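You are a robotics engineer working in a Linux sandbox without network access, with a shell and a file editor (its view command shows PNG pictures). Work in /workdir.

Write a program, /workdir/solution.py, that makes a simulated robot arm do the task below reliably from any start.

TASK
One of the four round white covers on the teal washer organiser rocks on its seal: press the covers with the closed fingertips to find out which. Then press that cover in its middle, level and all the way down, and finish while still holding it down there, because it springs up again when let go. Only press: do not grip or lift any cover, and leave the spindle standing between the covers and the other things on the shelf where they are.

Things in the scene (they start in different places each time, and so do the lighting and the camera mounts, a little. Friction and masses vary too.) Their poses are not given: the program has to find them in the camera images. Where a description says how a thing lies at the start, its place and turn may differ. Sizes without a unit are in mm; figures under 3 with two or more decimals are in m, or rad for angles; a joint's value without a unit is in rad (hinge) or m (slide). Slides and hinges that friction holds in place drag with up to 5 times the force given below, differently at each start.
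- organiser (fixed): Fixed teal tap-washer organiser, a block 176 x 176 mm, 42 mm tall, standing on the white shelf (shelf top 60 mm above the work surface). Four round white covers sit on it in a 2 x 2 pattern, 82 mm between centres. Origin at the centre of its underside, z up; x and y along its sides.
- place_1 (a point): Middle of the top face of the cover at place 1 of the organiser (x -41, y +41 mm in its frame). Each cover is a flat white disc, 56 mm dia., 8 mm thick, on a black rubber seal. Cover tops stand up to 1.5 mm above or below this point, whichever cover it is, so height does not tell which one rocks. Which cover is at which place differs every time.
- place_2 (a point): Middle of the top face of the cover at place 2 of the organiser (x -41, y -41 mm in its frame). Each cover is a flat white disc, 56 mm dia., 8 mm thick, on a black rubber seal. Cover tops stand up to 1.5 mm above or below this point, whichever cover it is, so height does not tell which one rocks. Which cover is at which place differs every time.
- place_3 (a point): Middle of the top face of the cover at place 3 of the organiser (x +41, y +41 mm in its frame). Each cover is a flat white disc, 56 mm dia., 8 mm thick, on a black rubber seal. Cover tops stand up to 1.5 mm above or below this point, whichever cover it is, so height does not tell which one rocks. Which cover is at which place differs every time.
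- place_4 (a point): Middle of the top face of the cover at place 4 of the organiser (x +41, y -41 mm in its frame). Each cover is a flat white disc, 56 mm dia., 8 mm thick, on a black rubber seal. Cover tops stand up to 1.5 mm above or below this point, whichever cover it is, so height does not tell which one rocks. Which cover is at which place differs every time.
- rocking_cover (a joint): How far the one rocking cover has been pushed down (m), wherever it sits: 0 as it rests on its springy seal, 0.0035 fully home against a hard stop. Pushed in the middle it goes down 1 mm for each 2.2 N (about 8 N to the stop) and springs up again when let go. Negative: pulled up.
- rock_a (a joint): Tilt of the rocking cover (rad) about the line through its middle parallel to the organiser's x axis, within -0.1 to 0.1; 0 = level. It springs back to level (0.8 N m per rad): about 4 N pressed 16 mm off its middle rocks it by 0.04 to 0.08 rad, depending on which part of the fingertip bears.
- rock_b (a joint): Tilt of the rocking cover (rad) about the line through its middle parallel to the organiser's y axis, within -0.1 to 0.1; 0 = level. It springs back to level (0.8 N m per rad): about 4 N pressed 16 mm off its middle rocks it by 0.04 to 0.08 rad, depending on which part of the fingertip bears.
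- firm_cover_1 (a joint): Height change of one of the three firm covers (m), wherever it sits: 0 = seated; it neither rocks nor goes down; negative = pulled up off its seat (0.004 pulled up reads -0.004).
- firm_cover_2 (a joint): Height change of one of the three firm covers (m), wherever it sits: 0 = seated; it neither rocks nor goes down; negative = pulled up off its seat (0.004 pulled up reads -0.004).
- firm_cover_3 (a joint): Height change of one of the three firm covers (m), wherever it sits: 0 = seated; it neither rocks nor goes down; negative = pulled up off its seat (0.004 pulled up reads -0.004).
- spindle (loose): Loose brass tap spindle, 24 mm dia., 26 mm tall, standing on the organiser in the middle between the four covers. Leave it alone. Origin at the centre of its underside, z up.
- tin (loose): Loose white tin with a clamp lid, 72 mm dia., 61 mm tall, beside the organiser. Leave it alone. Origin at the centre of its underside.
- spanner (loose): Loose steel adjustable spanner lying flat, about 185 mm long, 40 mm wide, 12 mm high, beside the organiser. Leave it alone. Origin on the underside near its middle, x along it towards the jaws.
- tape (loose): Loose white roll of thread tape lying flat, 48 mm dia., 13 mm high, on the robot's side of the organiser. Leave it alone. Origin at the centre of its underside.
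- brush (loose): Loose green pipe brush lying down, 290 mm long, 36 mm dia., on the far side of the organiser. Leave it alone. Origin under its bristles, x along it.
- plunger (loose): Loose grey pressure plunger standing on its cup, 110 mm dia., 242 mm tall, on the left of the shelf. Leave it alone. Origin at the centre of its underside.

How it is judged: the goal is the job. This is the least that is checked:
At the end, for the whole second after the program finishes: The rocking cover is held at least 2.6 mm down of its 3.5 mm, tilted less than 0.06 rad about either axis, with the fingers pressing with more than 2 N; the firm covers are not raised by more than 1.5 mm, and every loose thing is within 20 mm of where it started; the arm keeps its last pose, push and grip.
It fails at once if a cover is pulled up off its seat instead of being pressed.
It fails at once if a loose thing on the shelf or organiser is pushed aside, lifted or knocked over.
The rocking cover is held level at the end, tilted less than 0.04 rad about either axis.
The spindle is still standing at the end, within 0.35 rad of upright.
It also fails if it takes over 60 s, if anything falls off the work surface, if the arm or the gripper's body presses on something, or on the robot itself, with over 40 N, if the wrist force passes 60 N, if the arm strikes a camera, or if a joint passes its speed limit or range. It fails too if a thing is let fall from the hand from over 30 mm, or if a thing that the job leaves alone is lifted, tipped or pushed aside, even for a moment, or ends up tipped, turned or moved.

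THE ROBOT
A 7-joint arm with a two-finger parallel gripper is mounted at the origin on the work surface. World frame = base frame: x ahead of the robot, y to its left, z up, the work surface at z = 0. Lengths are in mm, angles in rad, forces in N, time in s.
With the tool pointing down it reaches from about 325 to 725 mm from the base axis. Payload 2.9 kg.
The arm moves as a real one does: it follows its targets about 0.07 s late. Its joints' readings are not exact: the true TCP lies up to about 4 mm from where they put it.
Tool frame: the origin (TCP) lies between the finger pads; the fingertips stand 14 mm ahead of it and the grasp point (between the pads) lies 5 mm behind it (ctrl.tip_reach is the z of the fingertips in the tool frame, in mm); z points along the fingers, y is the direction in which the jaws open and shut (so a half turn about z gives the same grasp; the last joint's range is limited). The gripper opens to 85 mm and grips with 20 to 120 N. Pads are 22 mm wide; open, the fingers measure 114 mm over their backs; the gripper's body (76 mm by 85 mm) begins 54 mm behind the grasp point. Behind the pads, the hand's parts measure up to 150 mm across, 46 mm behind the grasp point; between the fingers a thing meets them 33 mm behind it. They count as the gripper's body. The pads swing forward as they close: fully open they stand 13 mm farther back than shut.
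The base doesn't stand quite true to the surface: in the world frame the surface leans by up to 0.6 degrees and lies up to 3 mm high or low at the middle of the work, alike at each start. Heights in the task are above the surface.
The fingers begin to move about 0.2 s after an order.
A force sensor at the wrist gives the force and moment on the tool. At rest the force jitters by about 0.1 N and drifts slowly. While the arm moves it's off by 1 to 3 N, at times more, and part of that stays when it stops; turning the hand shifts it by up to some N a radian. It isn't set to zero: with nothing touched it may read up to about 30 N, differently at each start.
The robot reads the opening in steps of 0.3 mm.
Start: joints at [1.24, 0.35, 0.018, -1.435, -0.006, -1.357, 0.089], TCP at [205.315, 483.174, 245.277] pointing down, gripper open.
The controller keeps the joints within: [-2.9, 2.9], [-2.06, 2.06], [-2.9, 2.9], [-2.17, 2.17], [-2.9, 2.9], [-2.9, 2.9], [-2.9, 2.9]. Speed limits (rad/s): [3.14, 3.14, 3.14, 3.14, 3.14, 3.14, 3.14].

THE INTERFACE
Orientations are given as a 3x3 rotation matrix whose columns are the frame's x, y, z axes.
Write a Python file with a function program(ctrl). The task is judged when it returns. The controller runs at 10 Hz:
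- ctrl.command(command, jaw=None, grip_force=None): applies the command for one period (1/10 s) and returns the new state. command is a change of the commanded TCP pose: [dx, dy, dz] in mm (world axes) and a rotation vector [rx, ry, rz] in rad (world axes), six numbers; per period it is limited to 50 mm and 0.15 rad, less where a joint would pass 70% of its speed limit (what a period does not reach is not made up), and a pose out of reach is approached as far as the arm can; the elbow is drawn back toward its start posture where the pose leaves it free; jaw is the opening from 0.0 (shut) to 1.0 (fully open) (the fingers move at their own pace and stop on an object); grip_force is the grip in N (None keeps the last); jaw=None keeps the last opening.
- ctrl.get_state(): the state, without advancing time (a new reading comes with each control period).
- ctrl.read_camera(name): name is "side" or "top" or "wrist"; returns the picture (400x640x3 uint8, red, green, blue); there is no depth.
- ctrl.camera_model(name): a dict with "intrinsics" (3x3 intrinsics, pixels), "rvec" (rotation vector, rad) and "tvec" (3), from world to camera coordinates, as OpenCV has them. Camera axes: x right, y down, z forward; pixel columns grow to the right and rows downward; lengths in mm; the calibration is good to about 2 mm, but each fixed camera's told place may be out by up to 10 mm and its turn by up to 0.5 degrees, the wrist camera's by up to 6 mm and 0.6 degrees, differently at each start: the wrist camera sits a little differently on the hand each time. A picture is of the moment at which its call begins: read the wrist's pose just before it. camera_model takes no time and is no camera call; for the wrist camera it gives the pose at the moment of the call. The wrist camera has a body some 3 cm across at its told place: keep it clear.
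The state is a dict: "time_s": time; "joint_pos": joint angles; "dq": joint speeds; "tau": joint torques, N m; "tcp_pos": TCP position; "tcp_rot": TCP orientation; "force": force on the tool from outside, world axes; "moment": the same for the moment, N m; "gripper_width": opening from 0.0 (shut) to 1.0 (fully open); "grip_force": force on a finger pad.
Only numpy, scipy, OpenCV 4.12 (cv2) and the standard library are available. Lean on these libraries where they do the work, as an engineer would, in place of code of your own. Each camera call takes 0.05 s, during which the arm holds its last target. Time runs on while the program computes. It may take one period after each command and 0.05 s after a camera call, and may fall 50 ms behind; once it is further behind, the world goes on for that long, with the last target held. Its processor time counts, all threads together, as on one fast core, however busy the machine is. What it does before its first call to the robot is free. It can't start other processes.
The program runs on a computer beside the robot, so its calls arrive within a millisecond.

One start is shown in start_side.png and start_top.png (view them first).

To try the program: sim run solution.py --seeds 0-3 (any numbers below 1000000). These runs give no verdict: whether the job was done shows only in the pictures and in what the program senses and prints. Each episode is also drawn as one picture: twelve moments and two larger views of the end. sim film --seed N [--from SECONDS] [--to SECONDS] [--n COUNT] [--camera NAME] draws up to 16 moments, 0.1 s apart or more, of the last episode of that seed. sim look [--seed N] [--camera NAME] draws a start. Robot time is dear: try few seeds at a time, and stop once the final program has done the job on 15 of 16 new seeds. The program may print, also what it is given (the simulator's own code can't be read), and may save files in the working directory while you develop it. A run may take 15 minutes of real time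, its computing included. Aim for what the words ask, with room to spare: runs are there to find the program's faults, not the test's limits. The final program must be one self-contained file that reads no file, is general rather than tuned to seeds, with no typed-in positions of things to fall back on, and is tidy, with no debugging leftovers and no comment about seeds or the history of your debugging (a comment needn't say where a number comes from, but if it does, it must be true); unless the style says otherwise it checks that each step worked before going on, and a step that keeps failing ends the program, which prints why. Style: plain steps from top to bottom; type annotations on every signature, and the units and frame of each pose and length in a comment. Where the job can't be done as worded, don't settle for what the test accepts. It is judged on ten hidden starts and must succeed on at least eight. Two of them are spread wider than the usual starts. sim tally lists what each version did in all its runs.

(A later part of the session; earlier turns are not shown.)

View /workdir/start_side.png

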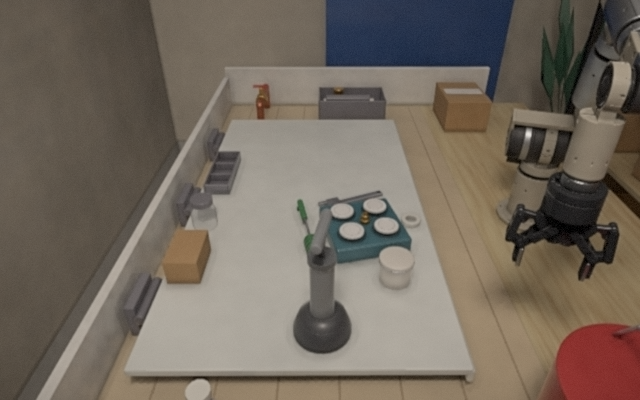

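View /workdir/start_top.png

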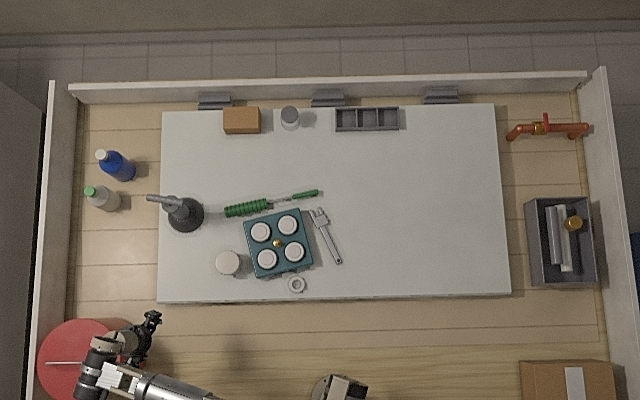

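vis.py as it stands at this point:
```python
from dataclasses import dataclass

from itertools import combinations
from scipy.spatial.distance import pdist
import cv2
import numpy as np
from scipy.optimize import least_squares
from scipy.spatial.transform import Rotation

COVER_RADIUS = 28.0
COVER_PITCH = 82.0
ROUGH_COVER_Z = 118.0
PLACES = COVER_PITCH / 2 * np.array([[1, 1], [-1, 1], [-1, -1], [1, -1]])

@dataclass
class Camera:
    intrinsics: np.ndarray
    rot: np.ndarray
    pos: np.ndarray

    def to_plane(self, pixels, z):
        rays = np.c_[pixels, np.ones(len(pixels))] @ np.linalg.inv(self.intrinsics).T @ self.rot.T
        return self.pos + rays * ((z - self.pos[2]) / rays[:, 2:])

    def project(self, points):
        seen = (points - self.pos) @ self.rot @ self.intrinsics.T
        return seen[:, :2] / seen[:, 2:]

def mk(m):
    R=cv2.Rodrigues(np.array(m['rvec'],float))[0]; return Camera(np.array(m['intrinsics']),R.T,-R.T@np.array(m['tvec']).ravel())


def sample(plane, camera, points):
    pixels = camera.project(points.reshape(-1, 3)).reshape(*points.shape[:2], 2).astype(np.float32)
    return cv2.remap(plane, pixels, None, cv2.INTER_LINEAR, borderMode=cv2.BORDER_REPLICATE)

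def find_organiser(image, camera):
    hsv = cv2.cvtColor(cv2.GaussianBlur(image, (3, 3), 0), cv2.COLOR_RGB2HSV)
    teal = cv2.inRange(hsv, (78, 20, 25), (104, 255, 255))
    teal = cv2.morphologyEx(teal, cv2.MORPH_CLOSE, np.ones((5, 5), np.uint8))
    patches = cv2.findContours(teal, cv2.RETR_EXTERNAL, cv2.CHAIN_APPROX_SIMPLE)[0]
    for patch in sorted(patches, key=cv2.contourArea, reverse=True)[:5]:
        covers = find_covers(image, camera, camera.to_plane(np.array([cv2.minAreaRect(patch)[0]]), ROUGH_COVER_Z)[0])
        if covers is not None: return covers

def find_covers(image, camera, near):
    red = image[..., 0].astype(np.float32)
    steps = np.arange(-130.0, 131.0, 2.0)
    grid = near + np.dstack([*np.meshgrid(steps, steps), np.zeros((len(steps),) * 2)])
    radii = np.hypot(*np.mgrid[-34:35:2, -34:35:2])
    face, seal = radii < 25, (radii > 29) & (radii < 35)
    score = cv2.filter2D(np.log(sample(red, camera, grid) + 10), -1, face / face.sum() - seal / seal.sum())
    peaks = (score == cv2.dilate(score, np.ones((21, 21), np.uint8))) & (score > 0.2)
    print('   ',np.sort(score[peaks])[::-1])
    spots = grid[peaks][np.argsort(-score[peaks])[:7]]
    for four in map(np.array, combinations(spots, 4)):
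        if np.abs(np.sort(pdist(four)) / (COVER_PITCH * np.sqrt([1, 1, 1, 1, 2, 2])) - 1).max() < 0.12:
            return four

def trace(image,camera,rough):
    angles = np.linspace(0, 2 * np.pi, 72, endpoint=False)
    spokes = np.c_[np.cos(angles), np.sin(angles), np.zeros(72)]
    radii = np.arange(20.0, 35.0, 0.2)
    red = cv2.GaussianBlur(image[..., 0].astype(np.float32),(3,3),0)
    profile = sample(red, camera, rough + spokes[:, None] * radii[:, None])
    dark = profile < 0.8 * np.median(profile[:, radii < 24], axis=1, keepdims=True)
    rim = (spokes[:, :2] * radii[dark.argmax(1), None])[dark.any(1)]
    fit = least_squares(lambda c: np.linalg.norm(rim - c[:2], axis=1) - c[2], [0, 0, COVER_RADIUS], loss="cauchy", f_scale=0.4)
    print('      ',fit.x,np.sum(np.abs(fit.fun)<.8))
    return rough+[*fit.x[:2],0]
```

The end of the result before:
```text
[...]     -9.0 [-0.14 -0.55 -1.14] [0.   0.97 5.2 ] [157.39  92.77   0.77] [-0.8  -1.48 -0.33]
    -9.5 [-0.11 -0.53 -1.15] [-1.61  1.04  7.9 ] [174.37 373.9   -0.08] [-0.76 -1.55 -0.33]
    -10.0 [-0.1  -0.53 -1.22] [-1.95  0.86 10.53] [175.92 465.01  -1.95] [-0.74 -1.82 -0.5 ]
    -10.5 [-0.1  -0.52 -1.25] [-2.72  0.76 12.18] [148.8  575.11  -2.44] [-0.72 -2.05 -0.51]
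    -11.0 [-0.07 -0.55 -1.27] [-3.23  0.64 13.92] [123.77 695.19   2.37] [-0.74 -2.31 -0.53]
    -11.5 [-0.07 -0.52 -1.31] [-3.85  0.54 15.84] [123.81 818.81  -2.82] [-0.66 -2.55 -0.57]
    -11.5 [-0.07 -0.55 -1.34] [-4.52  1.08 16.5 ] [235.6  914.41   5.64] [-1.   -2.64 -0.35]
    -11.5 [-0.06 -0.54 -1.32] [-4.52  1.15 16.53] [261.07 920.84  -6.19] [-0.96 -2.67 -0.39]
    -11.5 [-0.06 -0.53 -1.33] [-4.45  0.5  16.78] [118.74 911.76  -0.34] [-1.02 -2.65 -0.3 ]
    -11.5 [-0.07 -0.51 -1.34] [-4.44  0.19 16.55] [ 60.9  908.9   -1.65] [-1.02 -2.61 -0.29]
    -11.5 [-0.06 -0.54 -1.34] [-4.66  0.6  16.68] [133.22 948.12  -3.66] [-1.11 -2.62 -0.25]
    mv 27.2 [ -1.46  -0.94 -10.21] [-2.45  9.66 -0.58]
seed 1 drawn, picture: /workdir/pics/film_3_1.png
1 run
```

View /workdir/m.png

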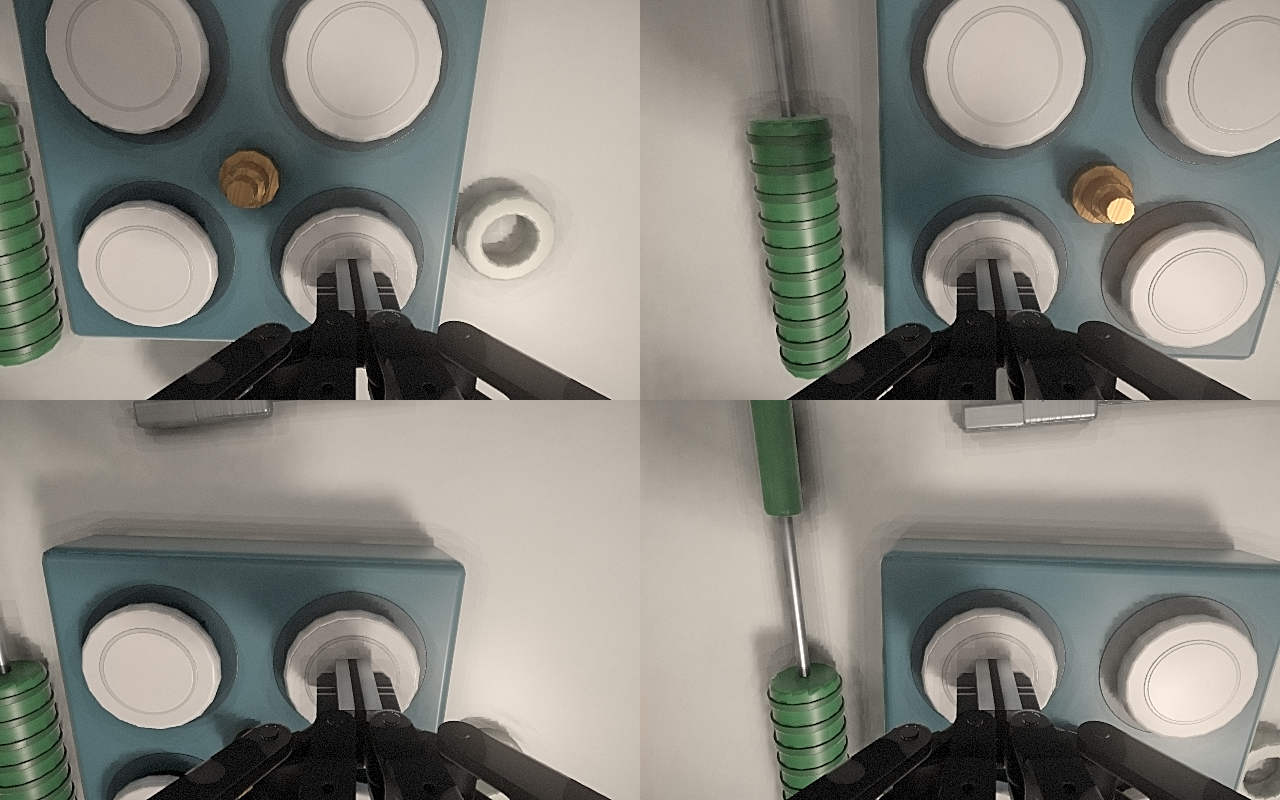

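```bash
cd /workdir; cat > solution.py <<'E'
"""Find the rocking cover on the washer organiser by touch, then hold it down level.

Units: lengths in mm, angles in rad, forces in N, time in s, image points in pixels.
Positions and orientations are in the world (robot base) frame unless a comment says
otherwise. An orientation is a 3x3 matrix whose columns are the frame's axes.
"""

from dataclasses import dataclass
from itertools import combinations
from typing import Any

import cv2
import numpy as np
from scipy.optimize import least_squares
from scipy.spatial.distance import pdist
from scipy.spatial.transform import Rotation

# The organiser.
COVER_RADIUS = 28.0  # mm
COVER_SPACINGS = 82.0 * np.sqrt([1, 1, 1, 1, 2, 2])  # mm between centres: sides, diagonals
ROUGH_COVER_Z = 118.0  # mm, world: plane on which the pictures are searched for covers
COVER_TRAVEL = 3.5  # mm from rest to the hard stop
SEAL_STIFFNESS = 2.2  # N/mm, pressed in the middle

# Moving and looking.
PERIOD = 0.1  # s
PEAK_SPEED = 280.0  # mm/s
PEAK_TURN_RATE = 1.3  # rad/s
TRANSIT_Z = 345.0  # mm, world: TCP height with the fingers above the plunger's top
TRANSIT_RADIUS = 450.0  # mm from the base axis, well inside the plunger's place
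VIEW_Z = 260.0  # mm, world: TCP height for the wrist camera's pictures
VIEW_TURNS = (-1.6, -0.8, 0.0)  # rad about world z from facing away from the base

# Pressing.
HOVER_GAP = 30.0  # mm of fingertip above the covers, clear of the spindle
UNTOUCHED_GAP = 13.0  # mm above a cover whose height is known from the camera only
TOUCHED_GAP = 8.0  # mm above a cover once a touch has corrected the heights
PRESS_STEP = 0.5  # mm per period, downwards
PROBE_OFFSET = 15.0  # mm from a cover's middle, so that a press can rock it
TOUCH_FORCE = 1.5  # N
PROBE_FORCE = 6.5  # N
HOLD_FORCE = 13.0  # N, well over the 8 N that bring the cover to its stop
ROCKING_GIVE = 0.2  # mm/N: a cover that gives more than this is not firm
CENTRING_TOLERANCE = 2.0  # mm, horizontal, of the fingertips from the cover's middle
ATTEMPTS = 3
LAST_PRESS_TIME = 50.0  # s: a press begun later might not end within the time allowed


class StepFailed(Exception):
    """A step did not work; the message says why."""


# ------------------------------------------------------------------ seeing


@dataclass
class Camera:
    """A pinhole camera at the moment of a picture."""

    intrinsics: np.ndarray  # 3x3, pixels
    rot: np.ndarray  # orientation, world
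    pos: np.ndarray  # mm, world

    def project(self, points: np.ndarray) -> np.ndarray:
        """Pixels (n x 2) at which points (n x 3, mm, world) are seen."""
        seen = (points - self.pos) @ self.rot @ self.intrinsics.T
        return seen[:, :2] / seen[:, 2:]

    def to_plane(self, pixel: tuple[float, float], z: float) -> np.ndarray:
        """The point (mm, world) seen at a pixel, given its height z (mm, world)."""
        ray = self.rot @ np.linalg.solve(self.intrinsics, [*pixel, 1.0])
        return self.pos + ray * (z - self.pos[2]) / ray[2]

    def remounted(self, shift: np.ndarray, turn: np.ndarray) -> "Camera":
        """This camera shifted (mm) and turned (rotation vector, rad) in its own frame."""
        rot = self.rot @ Rotation.from_rotvec(turn).as_matrix()
        return Camera(self.intrinsics, rot, self.pos + self.rot @ shift)


def take_picture(ctrl: Any, name: str) -> tuple[np.ndarray, Camera]:
    """A lightly smoothed RGB picture and the camera that took it."""
    model = ctrl.camera_model(name)
    image = cv2.GaussianBlur(ctrl.read_camera(name), (3, 3), 0)
    rot = Rotation.from_rotvec(np.ravel(model["rvec"])).as_matrix().T
    return image, Camera(np.array(model["intrinsics"]), rot, -rot @ np.ravel(model["tvec"]))


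def whiteness(image: np.ndarray, camera: Camera, points: np.ndarray) -> np.ndarray:
    """The red channel, which best parts white from teal, at points (n x m x 3, mm, world)."""
    pixels = camera.project(points.reshape(-1, 3)).reshape(*points.shape[:2], 2)
    return cv2.remap(image[..., 0].astype(np.float32), pixels.astype(np.float32), None,
                     cv2.INTER_LINEAR, borderMode=cv2.BORDER_REPLICATE)


def find_four_discs(image: np.ndarray, camera: Camera, near: np.ndarray) -> np.ndarray | None:
    """Rough middles (4 x 3, mm, world) of a square of white discs around near (mm, world)."""
    steps = np.arange(-130.0, 131.0, 2.0)  # mm
    grid = near + np.dstack([*np.meshgrid(steps, steps), np.zeros((len(steps), len(steps)))])
    radii = np.hypot(*np.mgrid[-34:35:2, -34:35:2])  # mm
    face = radii < COVER_RADIUS - 3
    surround = (radii > COVER_RADIUS + 1) & (radii < COVER_RADIUS + 7)
    contrast = cv2.filter2D(np.log(whiteness(image, camera, grid) + 10), -1,
                            face / face.sum() - surround / surround.sum())
    peaks = (contrast == cv2.dilate(contrast, np.ones((21, 21), np.uint8))) & (contrast > 0.25)
    spots = grid[peaks][np.argsort(-contrast[peaks])[:8]]
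    for four in map(np.array, combinations(spots, 4)):
        if np.abs(np.sort(pdist(four)) / COVER_SPACINGS - 1).max() < 0.12:
            return four
    return None


def trace_cover(image: np.ndarray, camera: Camera, rough: np.ndarray) -> np.ndarray | None:
    """A cover's middle (mm, world) from the rim of its top face around rough (mm, world)."""
    angles = np.linspace(0, 2 * np.pi, 72, endpoint=False)
    spokes = np.c_[np.cos(angles), np.sin(angles), np.zeros_like(angles)]
    radii = np.arange(COVER_RADIUS - 10, COVER_RADIUS + 7, 0.2)  # mm
    middle = rough
    for _ in range(2):
        profiles = whiteness(image, camera, middle + spokes[:, None] * radii[:, None])
        dark = profiles < 0.8 * np.median(profiles[:, :25], axis=1, keepdims=True)
        rim = (spokes[:, :2] * radii[dark.argmax(axis=1), None])[dark.any(axis=1)]  # mm from middle
        if len(rim) < len(spokes) / 2:
            return None
        circle = least_squares(lambda c: np.linalg.norm(rim - c[:2], axis=1) - c[2],
                               [0, 0, COVER_RADIUS], loss="cauchy", f_scale=0.4)
        middle = middle + [*circle.x[:2], 0]
    return middle if np.sum(np.abs(circle.fun) < 0.8) > 0.6 * len(spokes) else None


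def find_organiser(ctrl: Any) -> np.ndarray:
    """Rough cover middles (4 x 3, mm, world, anticlockwise) from the fixed cameras."""
    for name in ("top", "side") * ATTEMPTS:
        image, camera = take_picture(ctrl, name)
        teal = cv2.inRange(cv2.cvtColor(image, cv2.COLOR_RGB2HSV), (76, 20, 20), (104, 255, 255))
        teal = cv2.morphologyEx(teal, cv2.MORPH_CLOSE, np.ones((5, 5), np.uint8))
        patches, _ = cv2.findContours(teal, cv2.RETR_EXTERNAL, cv2.CHAIN_APPROX_SIMPLE)
        for patch in sorted(patches, key=cv2.contourArea, reverse=True)[:5]:
            near = camera.to_plane(cv2.minAreaRect(patch)[0], ROUGH_COVER_Z)
            covers = find_four_discs(image, camera, near)
            if covers is not None:
                spokes = covers - covers.mean(axis=0)
                return covers[np.argsort(np.arctan2(spokes[:, 1], spokes[:, 0]))]
    raise StepFailed("neither fixed camera shows a teal block with four white covers")


def view_covers(ctrl: Any, rough: np.ndarray) -> tuple[Camera, np.ndarray] | None:
    """The wrist camera and its pixels (4 x 2) of the covers near rough (4 x 3, mm, world)."""
    for _ in range(ATTEMPTS):
        image, camera = take_picture(ctrl, "wrist")
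        discs = find_four_discs(image, camera, rough.mean(axis=0))
        if discs is None:
            continue
        discs += rough.mean(axis=0) - (shift := discs.mean(axis=0))
        order = [np.linalg.norm(discs - cover, axis=1).argmin() for cover in rough]
        discs += shift - rough.mean(axis=0)
        middles = [trace_cover(image, camera, disc) for disc in discs[order]]
        if all(middle is not None for middle in middles):
            return camera, camera.project(np.array(middles))
    return None


def triangulate_covers(views: list[tuple[Camera, np.ndarray]], rough: np.ndarray) -> np.ndarray:
    """Cover middles (4 x 3, mm, world), fitted together with the wrist camera's mounting error.

    The hand turns about its own axis between the views, which separates the two.
    """

    def residuals(unknowns: np.ndarray) -> np.ndarray:
        """Misfits, each divided by its expected size (pixels, mm or rad)."""
        covers, shift, turn = unknowns[:12].reshape(4, 3), unknowns[12:15], unknowns[15:]
        misses = [camera.remounted(shift, turn).project(covers) - pixels for camera, pixels in views]
        return np.r_[np.ravel(misses) / 0.5,
                     (np.sort(pdist(covers[:, :2])) - COVER_SPACINGS) / 0.1,
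                     (covers[:, 2] - covers[:, 2].mean()) / 1.0,
                     shift / 4.0,
                     turn / 0.007]

    fit = least_squares(residuals, np.r_[rough.ravel(), np.zeros(6)], x_scale="jac")
    if np.sqrt(np.mean(fit.fun**2)) > 2.0:
        raise StepFailed("the wrist camera's views of the covers disagree")
    return fit.x[:12].reshape(4, 3)


# ------------------------------------------------------------------ moving


def pointing_down(yaw: float) -> np.ndarray:
    """Tool orientation (world): fingers down, camera side towards yaw (rad about world z)."""
    return Rotation.from_euler("z", yaw).as_matrix() @ np.diag([1.0, -1.0, -1.0])


def turn_between(start: np.ndarray, end: np.ndarray) -> np.ndarray:
    """The rotation vector (rad, world) that takes one orientation (world) to another."""
    return Rotation.from_matrix(end @ start.T).as_rotvec()


class Arm:
    """Moves the fingertips and remembers the pose they were last sent to."""

    def __init__(self, ctrl: Any) -> None:
        self.ctrl = ctrl
        self.reach = np.array([0.0, 0.0, ctrl.tip_reach])  # mm, tool frame: TCP to fingertips
        self.goal_tip = self.tip()  # mm, world
        self.goal_rot = self.read("tcp_rot")  # world

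    def read(self, key: str) -> np.ndarray:
        """One entry of the robot's state."""
        return np.array(self.ctrl.get_state()[key])

    def tip(self) -> np.ndarray:
        """Where the middle of the shut fingertips is (mm, world)."""
        return self.read("tcp_pos") + self.read("tcp_rot") @ self.reach

    def wait(self, periods: int) -> np.ndarray:
        """Stand still; returns the mean wrist force meanwhile (N, world)."""
        return np.mean([self.ctrl.command(np.zeros(6))["force"] for _ in range(periods)], axis=0)

    def move(self, tip: np.ndarray, rot: np.ndarray) -> None:
        """Go smoothly through free space to tip (mm, world) and rot (world), pointing down."""
        for _ in range(ATTEMPTS):
            shift, turn = tip - self.goal_tip, turn_between(self.goal_rot, rot)
            duration = 1.5 * max(np.linalg.norm(shift) / PEAK_SPEED,
                                 np.linalg.norm(turn) / PEAK_TURN_RATE, 0.3)
            phase = np.linspace(0, 1, int(np.ceil(duration / PERIOD)) + 1)
            for share in np.diff(3 * phase**2 - 2 * phase**3):
                self.ctrl.command(share * np.r_[shift, turn])
            self.wait(2)
            self.goal_tip, self.goal_rot = np.array(tip), rot
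            if (np.linalg.norm(self.tip() - tip) < 12.0
                    and np.linalg.norm(turn_between(self.read("tcp_rot"), rot)) < 0.05):
                return
            self.goal_tip, self.goal_rot = self.tip(), self.read("tcp_rot")
        raise StepFailed(f"the fingertips do not get to {np.round(tip)} mm")

    def lower_in_air(self, step: float) -> None:
        """Go down by step (mm), trimming away the sideways and turn errors of joint friction."""
        sideways = 0.25 * (self.goal_tip - self.tip())[:2]
        turn = 0.15 * turn_between(self.read("tcp_rot"), self.goal_rot)
        self.ctrl.command(np.r_[sideways, -step, turn])
        self.goal_tip[2] -= step

    def lower_in_contact(self, step: float, force: np.ndarray) -> None:
        """Go down by step (mm), yielding sideways to the contact force (N, world)."""
        shift = np.r_[np.clip(0.08 * force[:2], -0.3, 0.3), -step]
        self.ctrl.command(np.r_[shift, np.zeros(3)])
        self.goal_tip += shift

    def shut_fingers(self) -> None:
        """Close the empty gripper."""
        for _ in range(25):
            if self.ctrl.command(np.zeros(6), jaw=0.0)["gripper_width"] < 0.02:
                return
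        raise StepFailed("the fingers do not shut")


# ------------------------------------------------------------------ pressing


@dataclass
class Press:
    """What was felt during one press, period by period."""

    heights: np.ndarray  # mm, world z of the fingertips
    forces: np.ndarray  # N, upwards on the fingertips
    zero: np.ndarray  # N, world: the sensor's reading with nothing touched

    def height_at(self, force: float) -> float:
        """Fingertip height (mm, world) at which the push last rose through force (N)."""
        before = np.flatnonzero(self.forces[:-1] < force)[-1]
        pair = slice(before, before + 2)
        return float(np.interp(force, self.forces[pair], self.heights[pair]))

    def give(self, top_force: float) -> float:
        """How far the cover yielded (mm/N) over the 3 N below top_force (N)."""
        return (self.height_at(top_force - 3.0) - self.height_at(top_force)) / 3.0


def press(arm: Arm, spot: np.ndarray, gap: float, force: float) -> Press:
    """Press on spot (mm, world) with force (N), creeping down from gap (mm) above it."""
    if arm.read("time_s") > LAST_PRESS_TIME:
        raise StepFailed("no time is left for another press")
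    arm.move(spot + [0, 0, HOVER_GAP], arm.goal_rot)
    while arm.goal_tip[2] > spot[2] + gap and arm.tip()[2] > spot[2] + gap:
        arm.lower_in_air(2.5)
    arm.wait(1)
    zero = arm.wait(2)

    felt = np.zeros(3)  # N, world
    heights, forces = [arm.tip()[2]], [0.0]
    while felt[2] < force:
        if arm.goal_tip[2] < spot[2] - 25.0 or np.linalg.norm(felt[:2]) > 15.0:
            release(arm, spot)
            raise StepFailed(f"no cover top is felt at {np.round(spot)} mm")
        if felt[2] < TOUCH_FORCE:
            arm.lower_in_air(PRESS_STEP)
        else:
            arm.lower_in_contact(PRESS_STEP, felt)
        felt = arm.read("force") - zero
        heights.append(arm.tip()[2])
        forces.append(felt[2])
    return Press(np.array(heights), np.array(forces), zero)


def release(arm: Arm, spot: np.ndarray) -> None:
    """Rise straight up from a press on spot (mm, world)."""
    arm.move(spot + [0, 0, HOVER_GAP], arm.goal_rot)


def find_rocking_cover(arm: Arm, covers: np.ndarray) -> np.ndarray:
    """Press each of covers (4 x 3, mm, world) off its middle; returns the rocking one's middle."""
    middle = covers.mean(axis=0)
    tops = covers.copy()  # mm, world, with the heights corrected by touch
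    gives = np.zeros(len(covers))  # mm/N
    doubtful = np.arange(len(covers))
    gap = UNTOUCHED_GAP
    for _ in range(ATTEMPTS):
        for index in doubtful:
            # The press lands no nearer to the spindle, and no farther from the base, than the middle.
            aside = np.cross([0, 0, 1], covers[index] - middle)
            aside *= -np.copysign(PROBE_OFFSET, aside @ covers[index]) / np.linalg.norm(aside)
            felt = press(arm, tops[index] + aside, gap, PROBE_FORCE)
            gives[index] = felt.give(PROBE_FORCE)
            touched_z = felt.height_at(PROBE_FORCE) + gives[index] * PROBE_FORCE
            if gives[index] < ROCKING_GIVE:
                tops[:, 2] += touched_z - tops[index, 2]
                gap = TOUCHED_GAP
            release(arm, tops[index] + aside)
        print(f"The covers give {np.round(gives, 2)} mm/N.")
        rocking = np.flatnonzero(gives > ROCKING_GIVE)
        if len(rocking) == 1:
            return tops[rocking[0]]
        doubtful = rocking if len(rocking) else np.arange(len(covers))
    raise StepFailed("pressing does not single out one rocking cover")


def hold_cover_down(arm: Arm, cover: np.ndarray) -> None:
    """Press the cover's middle (mm, world) to its stop and stay there.

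    With the cover's pivot under the flat fingertips, it lies flush against them, so level.
    """
    for _ in range(ATTEMPTS):
        felt = press(arm, cover, TOUCHED_GAP, HOLD_FORCE)
        for _ in range(8):
            force = arm.read("force") - felt.zero
            arm.lower_in_contact(float(np.clip(0.06 * (HOLD_FORCE - force[2]), -0.3, 0.3)), force)
        push = (arm.wait(4) - felt.zero)[2]

        rest_z = felt.height_at(4.0) + 4.0 / SEAL_STIFFNESS  # mm, world
        depth = rest_z - arm.tip()[2]  # mm
        off_middle = np.linalg.norm((arm.tip() - cover)[:2])  # mm
        at_stop = felt.give(HOLD_FORCE) < ROCKING_GIVE and push > HOLD_FORCE - 3.0
        print(f"Pressing with {push:.1f} N, {depth:.1f} mm down, {off_middle:.1f} mm off the middle.")
        if at_stop and depth > COVER_TRAVEL - 0.6 and off_middle < CENTRING_TOLERANCE:
            return
        release(arm, cover)
    raise StepFailed("the cover is not held in its middle against its stop")


# ------------------------------------------------------------------ the job


def measure_covers(arm: Arm, rough: np.ndarray) -> np.ndarray:
    """Go over the rough covers (4 x 3, mm, world) and find their middles (same) closely."""
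    middle = rough.mean(axis=0)
    bearing = np.arctan2(middle[1], middle[0])  # rad about world z
    arm.move(np.r_[arm.goal_tip[:2], TRANSIT_Z], arm.goal_rot)
    arm.move(np.r_[TRANSIT_RADIUS * np.cos(bearing), TRANSIT_RADIUS * np.sin(bearing), TRANSIT_Z],
             pointing_down(bearing + VIEW_TURNS[1]))
    views = []
    for height in (VIEW_Z, VIEW_Z + 30.0):
        for turn in VIEW_TURNS:
            arm.move(np.r_[middle[:2], height], pointing_down(bearing + turn))
            arm.wait(1)
            if (view := view_covers(arm.ctrl, rough)) is not None:
                views.append(view)
        if len(views) >= len(VIEW_TURNS):
            return triangulate_covers(views, rough)
    raise StepFailed("the wrist camera does not get enough clear views of the covers")


def program(ctrl: Any) -> None:
    """Locate the covers, feel which one rocks, and finish holding it down."""
    arm = Arm(ctrl)
    try:
        rough = find_organiser(ctrl)
        covers = measure_covers(arm, rough)
        arm.shut_fingers()
        rocking = find_rocking_cover(arm, covers)
        hold_cover_down(arm, rocking)
        print(f"Done: holding down the rocking cover at {np.round(rocking)} mm.")
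    except StepFailed as failure:
        print(f"Stopped: {failure}.")
E
python3 - <<'E'
s=open('solution.py').read()
s=s.replace('''        discs += rough.mean(axis=0) - (shift := discs.mean(axis=0))
        order = [np.linalg.norm(discs - cover, axis=1).argmin() for cover in rough]
        discs += shift - rough.mean(axis=0)
''','''        order = cdist(rough - rough.mean(axis=0), discs - discs.mean(axis=0)).argmin(axis=1)
''').replace('import pdist','import cdist, pdist')
s=s.replace('TRANSIT_Z = 345.0  # mm, world: TCP height with the fingers above','TRANSIT_Z = 330.0  # mm, world: fingertip height above').replace('VIEW_Z = 260.0  # mm, world: TCP height','VIEW_Z = 245.0  # mm, world: fingertip height')
open('solution.py','w').write(s)
E
cat > wrap.txt <<'E'


import pickle, os
_program=program
class Spy:
    def __init__(s,c): s.c=c; s.tip_reach=c.tip_reach; s.log=[]; s.ims=[]
    def command(s,*a,**k):
        st=s.c.command(*a,**k); s.log.append((np.array(a[0]),st)); return st
    def get_state(s): return s.c.get_state()
    def camera_model(s,n): return s.c.camera_model(n)
    def read_camera(s,n):
        m=s.c.camera_model(n); st=s.c.get_state(); im=s.c.read_camera(n); s.ims.append((n,m,st,im)); return im
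_tri=triangulate_covers; COV=[]
def triangulate_covers(v,r):
    c=_tri(v,r); COV.append(c); print('views',len(v),'covers',c.round(1).tolist(),'rough err',(r-c).mean(0).round(1)); return c
_hold=hold_cover_down
def hold_cover_down(arm,cover):
    COV.append(cover); _hold(arm,cover)
def program(ctrl):
    s=Spy(ctrl); _program(s); t=ctrl.get_state()['time_s']
    s.read_camera('wrist')
    for i in range(12): s.command(np.zeros(6))
    s.read_camera('wrist')
    name='d/r_%d_%d.pkl'%tuple(COV[0].mean(0)[:2]) if COV else 'd/fail.pkl'
    print('end',t,name); pickle.dump((s.log,s.ims,COV),open(name,'wb'))
E
cat solution.py wrap.txt > dev.py; sim run dev.py --seeds 1-3
```

```text
seed 1: ran (36.3 s)
  peaks (forces smoothed over 0.04 s; joint_speed as a share of its limit): {'wrist_N': 15.75, 'joint_speed': 0.36}
  printed:
    views 3 covers [[555.7, 119.9, 119.2], [635.1, 140.4, 119.4], [614.6, 219.8, 120.3], [535.2, 199.3, 120.7]] rough err [-12.2  17.   -1.9]
    The covers give [0.01 0.01 0.61 0.02] mm/N.
    Pressing with 15.3 N, 3.9 mm down, 0.7 mm off the middle.
    Done: holding down the rocking cover at [615. 220. 120.] mm.
    end 33.7 d/r_585_169.pkl
seed 2: ran (37.0 s)
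  peaks (forces smoothed over 0.04 s; joint_speed as a share of its limit): {'wrist_N': 17.31, 'joint_speed': 0.36}
  printed:
    views 3 covers [[524.7, -108.0, 116.7], [606.5, -113.7, 117.2], [612.2, -31.9, 117.7], [530.4, -26.2, 117.4]] rough err [8.5 2.8 0.8]
    The covers give [0.02 0.02 0.56 0.02] mm/N.
    Pressing with 17.5 N, 3.9 mm down, 0.1 mm off the middle.
    Done: holding down the rocking cover at [612. -32. 119.] mm.
    end 34.4 d/r_568_-69.pkl
seed 3: ran (37.7 s)
  peaks (forces smoothed over 0.04 s; joint_speed as a share of its limit): {'wrist_N': 16.8, 'joint_speed': 0.36}
  printed:
    views 3 covers [[558.9, -171.3, 120.6], [640.8, -167.4, 121.1], [636.9, -85.5, 121.3], [555.0, -89.4, 120.7]] rough err [-2.3 -7.8 -2.9]
    The covers give [0.02 0.02 0.02 0.59] mm/N.
    Pressing with 16.4 N, 3.9 mm down, 0.3 mm off the middle.
    Done: holding down the rocking cover at [555. -89. 118.] mm.
    end 35.1 d/r_597_-128.pkl
seed 1 drawn, picture: /workdir/pics/film_6_1.png
seed 2 drawn, picture: /workdir/pics/film_6_2.png
seed 3 drawn, picture: /workdir/pics/film_6_3.png
3 run
```

View /workdir/pics/film_6_1.png

```bash
cd /workdir; cat > a3.py <<'E'
import pickle,sys,numpy as np,cv2
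from scipy.spatial.transform import Rotation as Rot
np.set_printoptions(precision=2,suppress=True,linewidth=200)
log,ims,COV=pickle.load(open(sys.argv[1],'rb'))
z=log[-55][1]['force']
for c,s in log[-55:]:
    tip=s['tcp_pos']+s['tcp_rot'][:,2]*14
    print(round(s['time_s'],2),c[:3],tip-COV[1],s['force']-z,s['tcp_rot'][:2,2]*1000)
E
python3 a3.py d/r_568_-69.pkl
```

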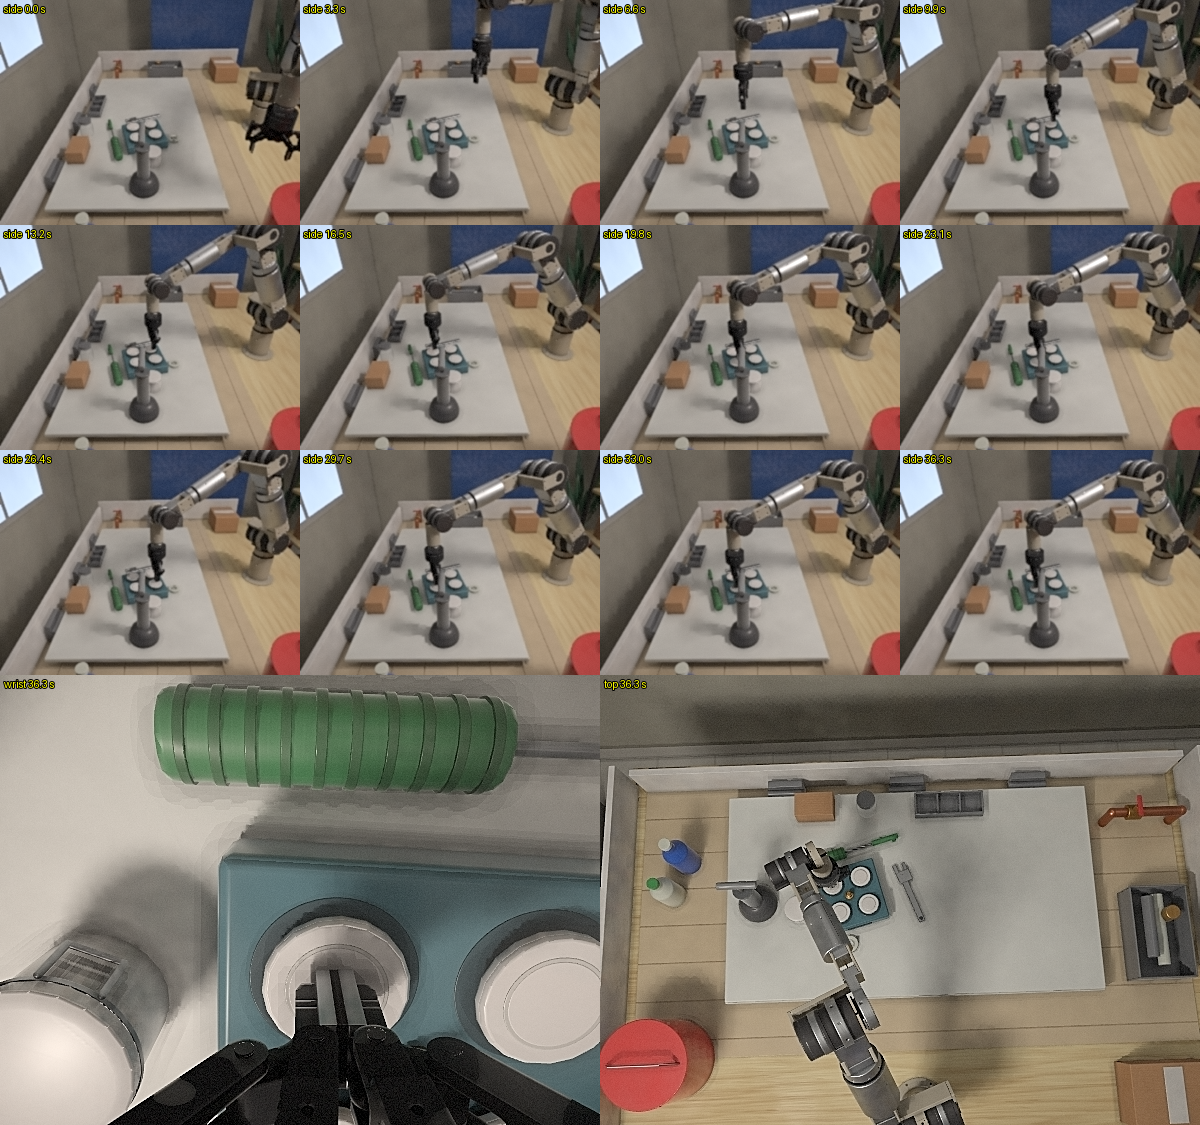

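```text
30.2 [0. 0. 0.] [-0.47  0.3   7.57] [0. 0. 0.] [-1.76  0.11]
30.3 [0. 0. 0.] [-0.44  0.07  7.6 ] [ 0.09 -0.02  0.04] [-1.72 -0.27]
30.4 [ 0.11 -0.02 -0.5 ] [-0.29 -0.11  7.6 ] [-0.08 -0.09  0.02] [-1.29 -0.49]
30.5 [ 0.07  0.03 -0.5 ] [-0.26 -0.13  7.22] [-0.17 -0.14  0.04] [-0.8  -0.32]
30.6 [ 0.06  0.03 -0.5 ] [-0.15 -0.1   6.89] [0.05 0.02 0.14] [-0.32 -0.21]
30.7 [ 0.04  0.03 -0.5 ] [-0.2  -0.01  6.07] [-0.4  -0.07  0.07] [-0.83  0.02]
30.8 [ 0.05  0.   -0.5 ] [-0.15  0.04  5.54] [-0.1  -0.12  0.15] [-0.78  0.19]
30.9 [ 0.04 -0.01 -0.5 ] [-0.09 -0.13  5.04] [-0.1  -0.31  0.27] [-0.69 -0.5 ]
31.0 [ 0.02  0.03 -0.5 ] [-0.07 -0.15  4.55] [-0.05 -0.21  0.26] [-0.58 -0.44]
31.1 [ 0.02  0.04 -0.5 ] [-0.04 -0.04  4.04] [-0.05 -0.17  0.16] [-0.49 -0.25]
31.2 [ 0.01  0.01 -0.5 ] [-0.01  0.02  3.55] [-0.01 -0.25  0.04] [-0.38 -0.1 ]
31.3 [ 0.  -0.  -0.5] [-0.01  0.04  3.05] [ 0.03 -0.3   0.16] [-0.32  0.03]
31.4 [ 0.   -0.01 -0.5 ] [-0.02  0.02  2.54] [ 0.05  0.06 -0.06] [-0.27  0.09]
31.5 [ 0.   -0.01 -0.5 ] [-0.01  0.05  2.05] [-0.04 -0.08  0.06] [-0.21  0.19]
31.6 [ 0.   -0.01 -0.5 ] [-0.    0.11  1.54] [ 0.09 -0.1  -0.09] [-0.17  0.32]
31.7 [ 0.   -0.03 -0.5 ] [-0.01 -0.04  1.03] [-0.06 -0.08  0.26] [-0.21 -0.2 ]
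31.8 [ 0.    0.01 -0.5 ] [ 0.01 -0.16  0.58] [ 0.07 -0.03  0.08] [-0.08 -0.4 ]
31.9 [-0.    0.04 -0.5 ] [ 0.   -0.18  0.08] [-0.06  0.11  0.08] [-0.05 -0.36]
32.0 [-0.    0.04 -0.5 ] [ 0.01 -0.16 -0.31] [-0.45  0.07  0.77] [ 0.04 -0.33]
32.1 [-0.    0.04 -0.5 ] [-0.01 -0.12 -0.71] [-0.43 -0.42  1.32] [-0.06 -0.27]
32.2 [ 0.    0.03 -0.5 ] [-0.   -0.13 -1.06] [-0.4 -0.2  2.2] [-0.01 -0.13]
32.3 [-0.04 -0.01 -0.5 ] [-0.01 -0.16 -1.47] [-0.2  -0.18  3.08] [ 0.03 -0.1 ]
32.4 [-0.02 -0.01 -0.5 ] [-0.   -0.15 -1.88] [-0.3  -0.41  3.86] [ 0.17 -0.11]
32.5 [-0.03 -0.03 -0.5 ] [ 0.   -0.12 -2.33] [-0.61 -0.47  4.9 ] [ 0.26 -0.09]
32.6 [-0.05 -0.04 -0.5 ] [-0.01 -0.13 -2.79] [-0.48 -0.51  5.96] [ 0.33 -0.09]
32.7 [-0.04 -0.04 -0.5 ] [-0.   -0.13 -3.08] [-0.59 -0.09  6.62] [ 0.44 -0.56]
32.8 [-0.05 -0.01 -0.5 ] [-0.01 -0.17 -3.41] [-0.5  -0.1   7.38] [ 0.55 -0.7 ]
32.9 [-0.04 -0.01 -0.5 ] [-0.01 -0.13 -3.71] [-0.43 -0.02  7.74] [ 0.74 -0.7 ]
33.0 [-0.04 -0.   -0.5 ] [ 0.02 -0.13 -3.78] [-0.66  0.03 10.  ] [ 0.99 -0.73]
33.1 [-0.06  0.   -0.5 ] [ 0.02 -0.15 -3.85] [-1.56  0.06 12.1 ] [ 1.25 -0.81]
33.2 [-0.13  0.01 -0.5 ] [ 0.04 -0.16 -3.9 ] [-1.85  0.39 14.28] [ 1.62 -0.91]
33.3 [-0.15  0.03  0.08] [ 0.03 -0.12 -3.96] [-1.94 -0.35 15.57] [ 1.68 -2.06]
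33.4 [-0.16 -0.03  0.15] [ 0.03 -0.14 -3.98] [-1.98 -0.19 16.29] [ 1.77 -2.14]
33.5 [-0.16 -0.01  0.2 ] [ 0.02 -0.15 -3.98] [-1.78  0.07 16.85] [ 1.81 -2.1 ]
33.6 [-0.15  0.01  0.23] [ 0.02 -0.13 -3.99] [-1.49  0.22 17.18] [ 1.86 -2.13]
33.7 [-0.12  0.02  0.25] [-0.   -0.15 -4.01] [-1.26  0.12 17.45] [ 1.82 -2.15]
33.8 [-0.1   0.01  0.27] [ 0.02 -0.15 -4.01] [-1.07  0.02 17.57] [ 1.88 -2.16]
33.9 [-0.09  0.    0.27] [-0.   -0.16 -4.01] [-1.12  0.   17.55] [ 1.87 -2.18]
34.0 [-0.09  0.    0.27] [ 0.   -0.16 -4.02] [-1.14  0.04 17.44] [ 1.84 -2.19]
34.1 [0. 0. 0.] [ 0.   -0.14 -4.  ] [-1.06  0.08 17.5 ] [ 1.86 -2.21]
34.2 [0. 0. 0.] [-0.01 -0.13 -4.  ] [-1.    0.05 17.48] [ 1.86 -2.17]
34.3 [0. 0. 0.] [ 0.01 -0.13 -4.  ] [-1.04  0.08 17.47] [ 1.87 -2.17]
34.4 [0. 0. 0.] [ 0.   -0.14 -3.99] [-1.01  0.13 17.51] [ 1.87 -2.17]
34.55 [0. 0. 0.] [-0.01 -0.12 -4.02] [-1.03  0.12 17.53] [ 1.84 -2.15]
34.65 [0. 0. 0.] [ 0.01 -0.13 -3.99] [-0.98  0.02 17.41] [ 1.92 -2.16]
34.75 [0. 0. 0.] [ 0.01 -0.11 -3.99] [-0.92  0.07 17.56] [ 1.9  -2.17]
34.85 [0. 0. 0.] [ 0.   -0.15 -4.01] [-1.02  0.05 17.49] [ 1.87 -2.17]
34.95 [0. 0. 0.] [ 0.01 -0.13 -4.01] [-1.03  0.08 17.47] [ 1.87 -2.19]
35.05 [0. 0. 0.] [ 0.01 -0.16 -4.  ] [-1.07  0.09 17.48] [ 1.9  -2.18]
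35.15 [0. 0. 0.] [ 0.   -0.14 -4.01] [-1.05 -0.08 17.59] [ 1.86 -2.17]
35.25 [0. 0. 0.] [-0.   -0.13 -4.  ] [-1.04  0.1  17.38] [ 1.86 -2.17]
35.35 [0. 0. 0.] [ 0.   -0.17 -3.98] [-1.   -0.06 17.33] [ 1.89 -2.2 ]
35.45 [0. 0. 0.] [ 0.02 -0.14 -3.99] [-1.01 -0.04 17.47] [ 1.92 -2.18]
35.55 [0. 0. 0.] [-0.   -0.17 -4.01] [-1.06 -0.01 17.46] [ 1.87 -2.22]
35.65 [0. 0. 0.] [ 0.01 -0.12 -4.01] [-0.91  0.07 17.62] [ 1.87 -2.17]
```

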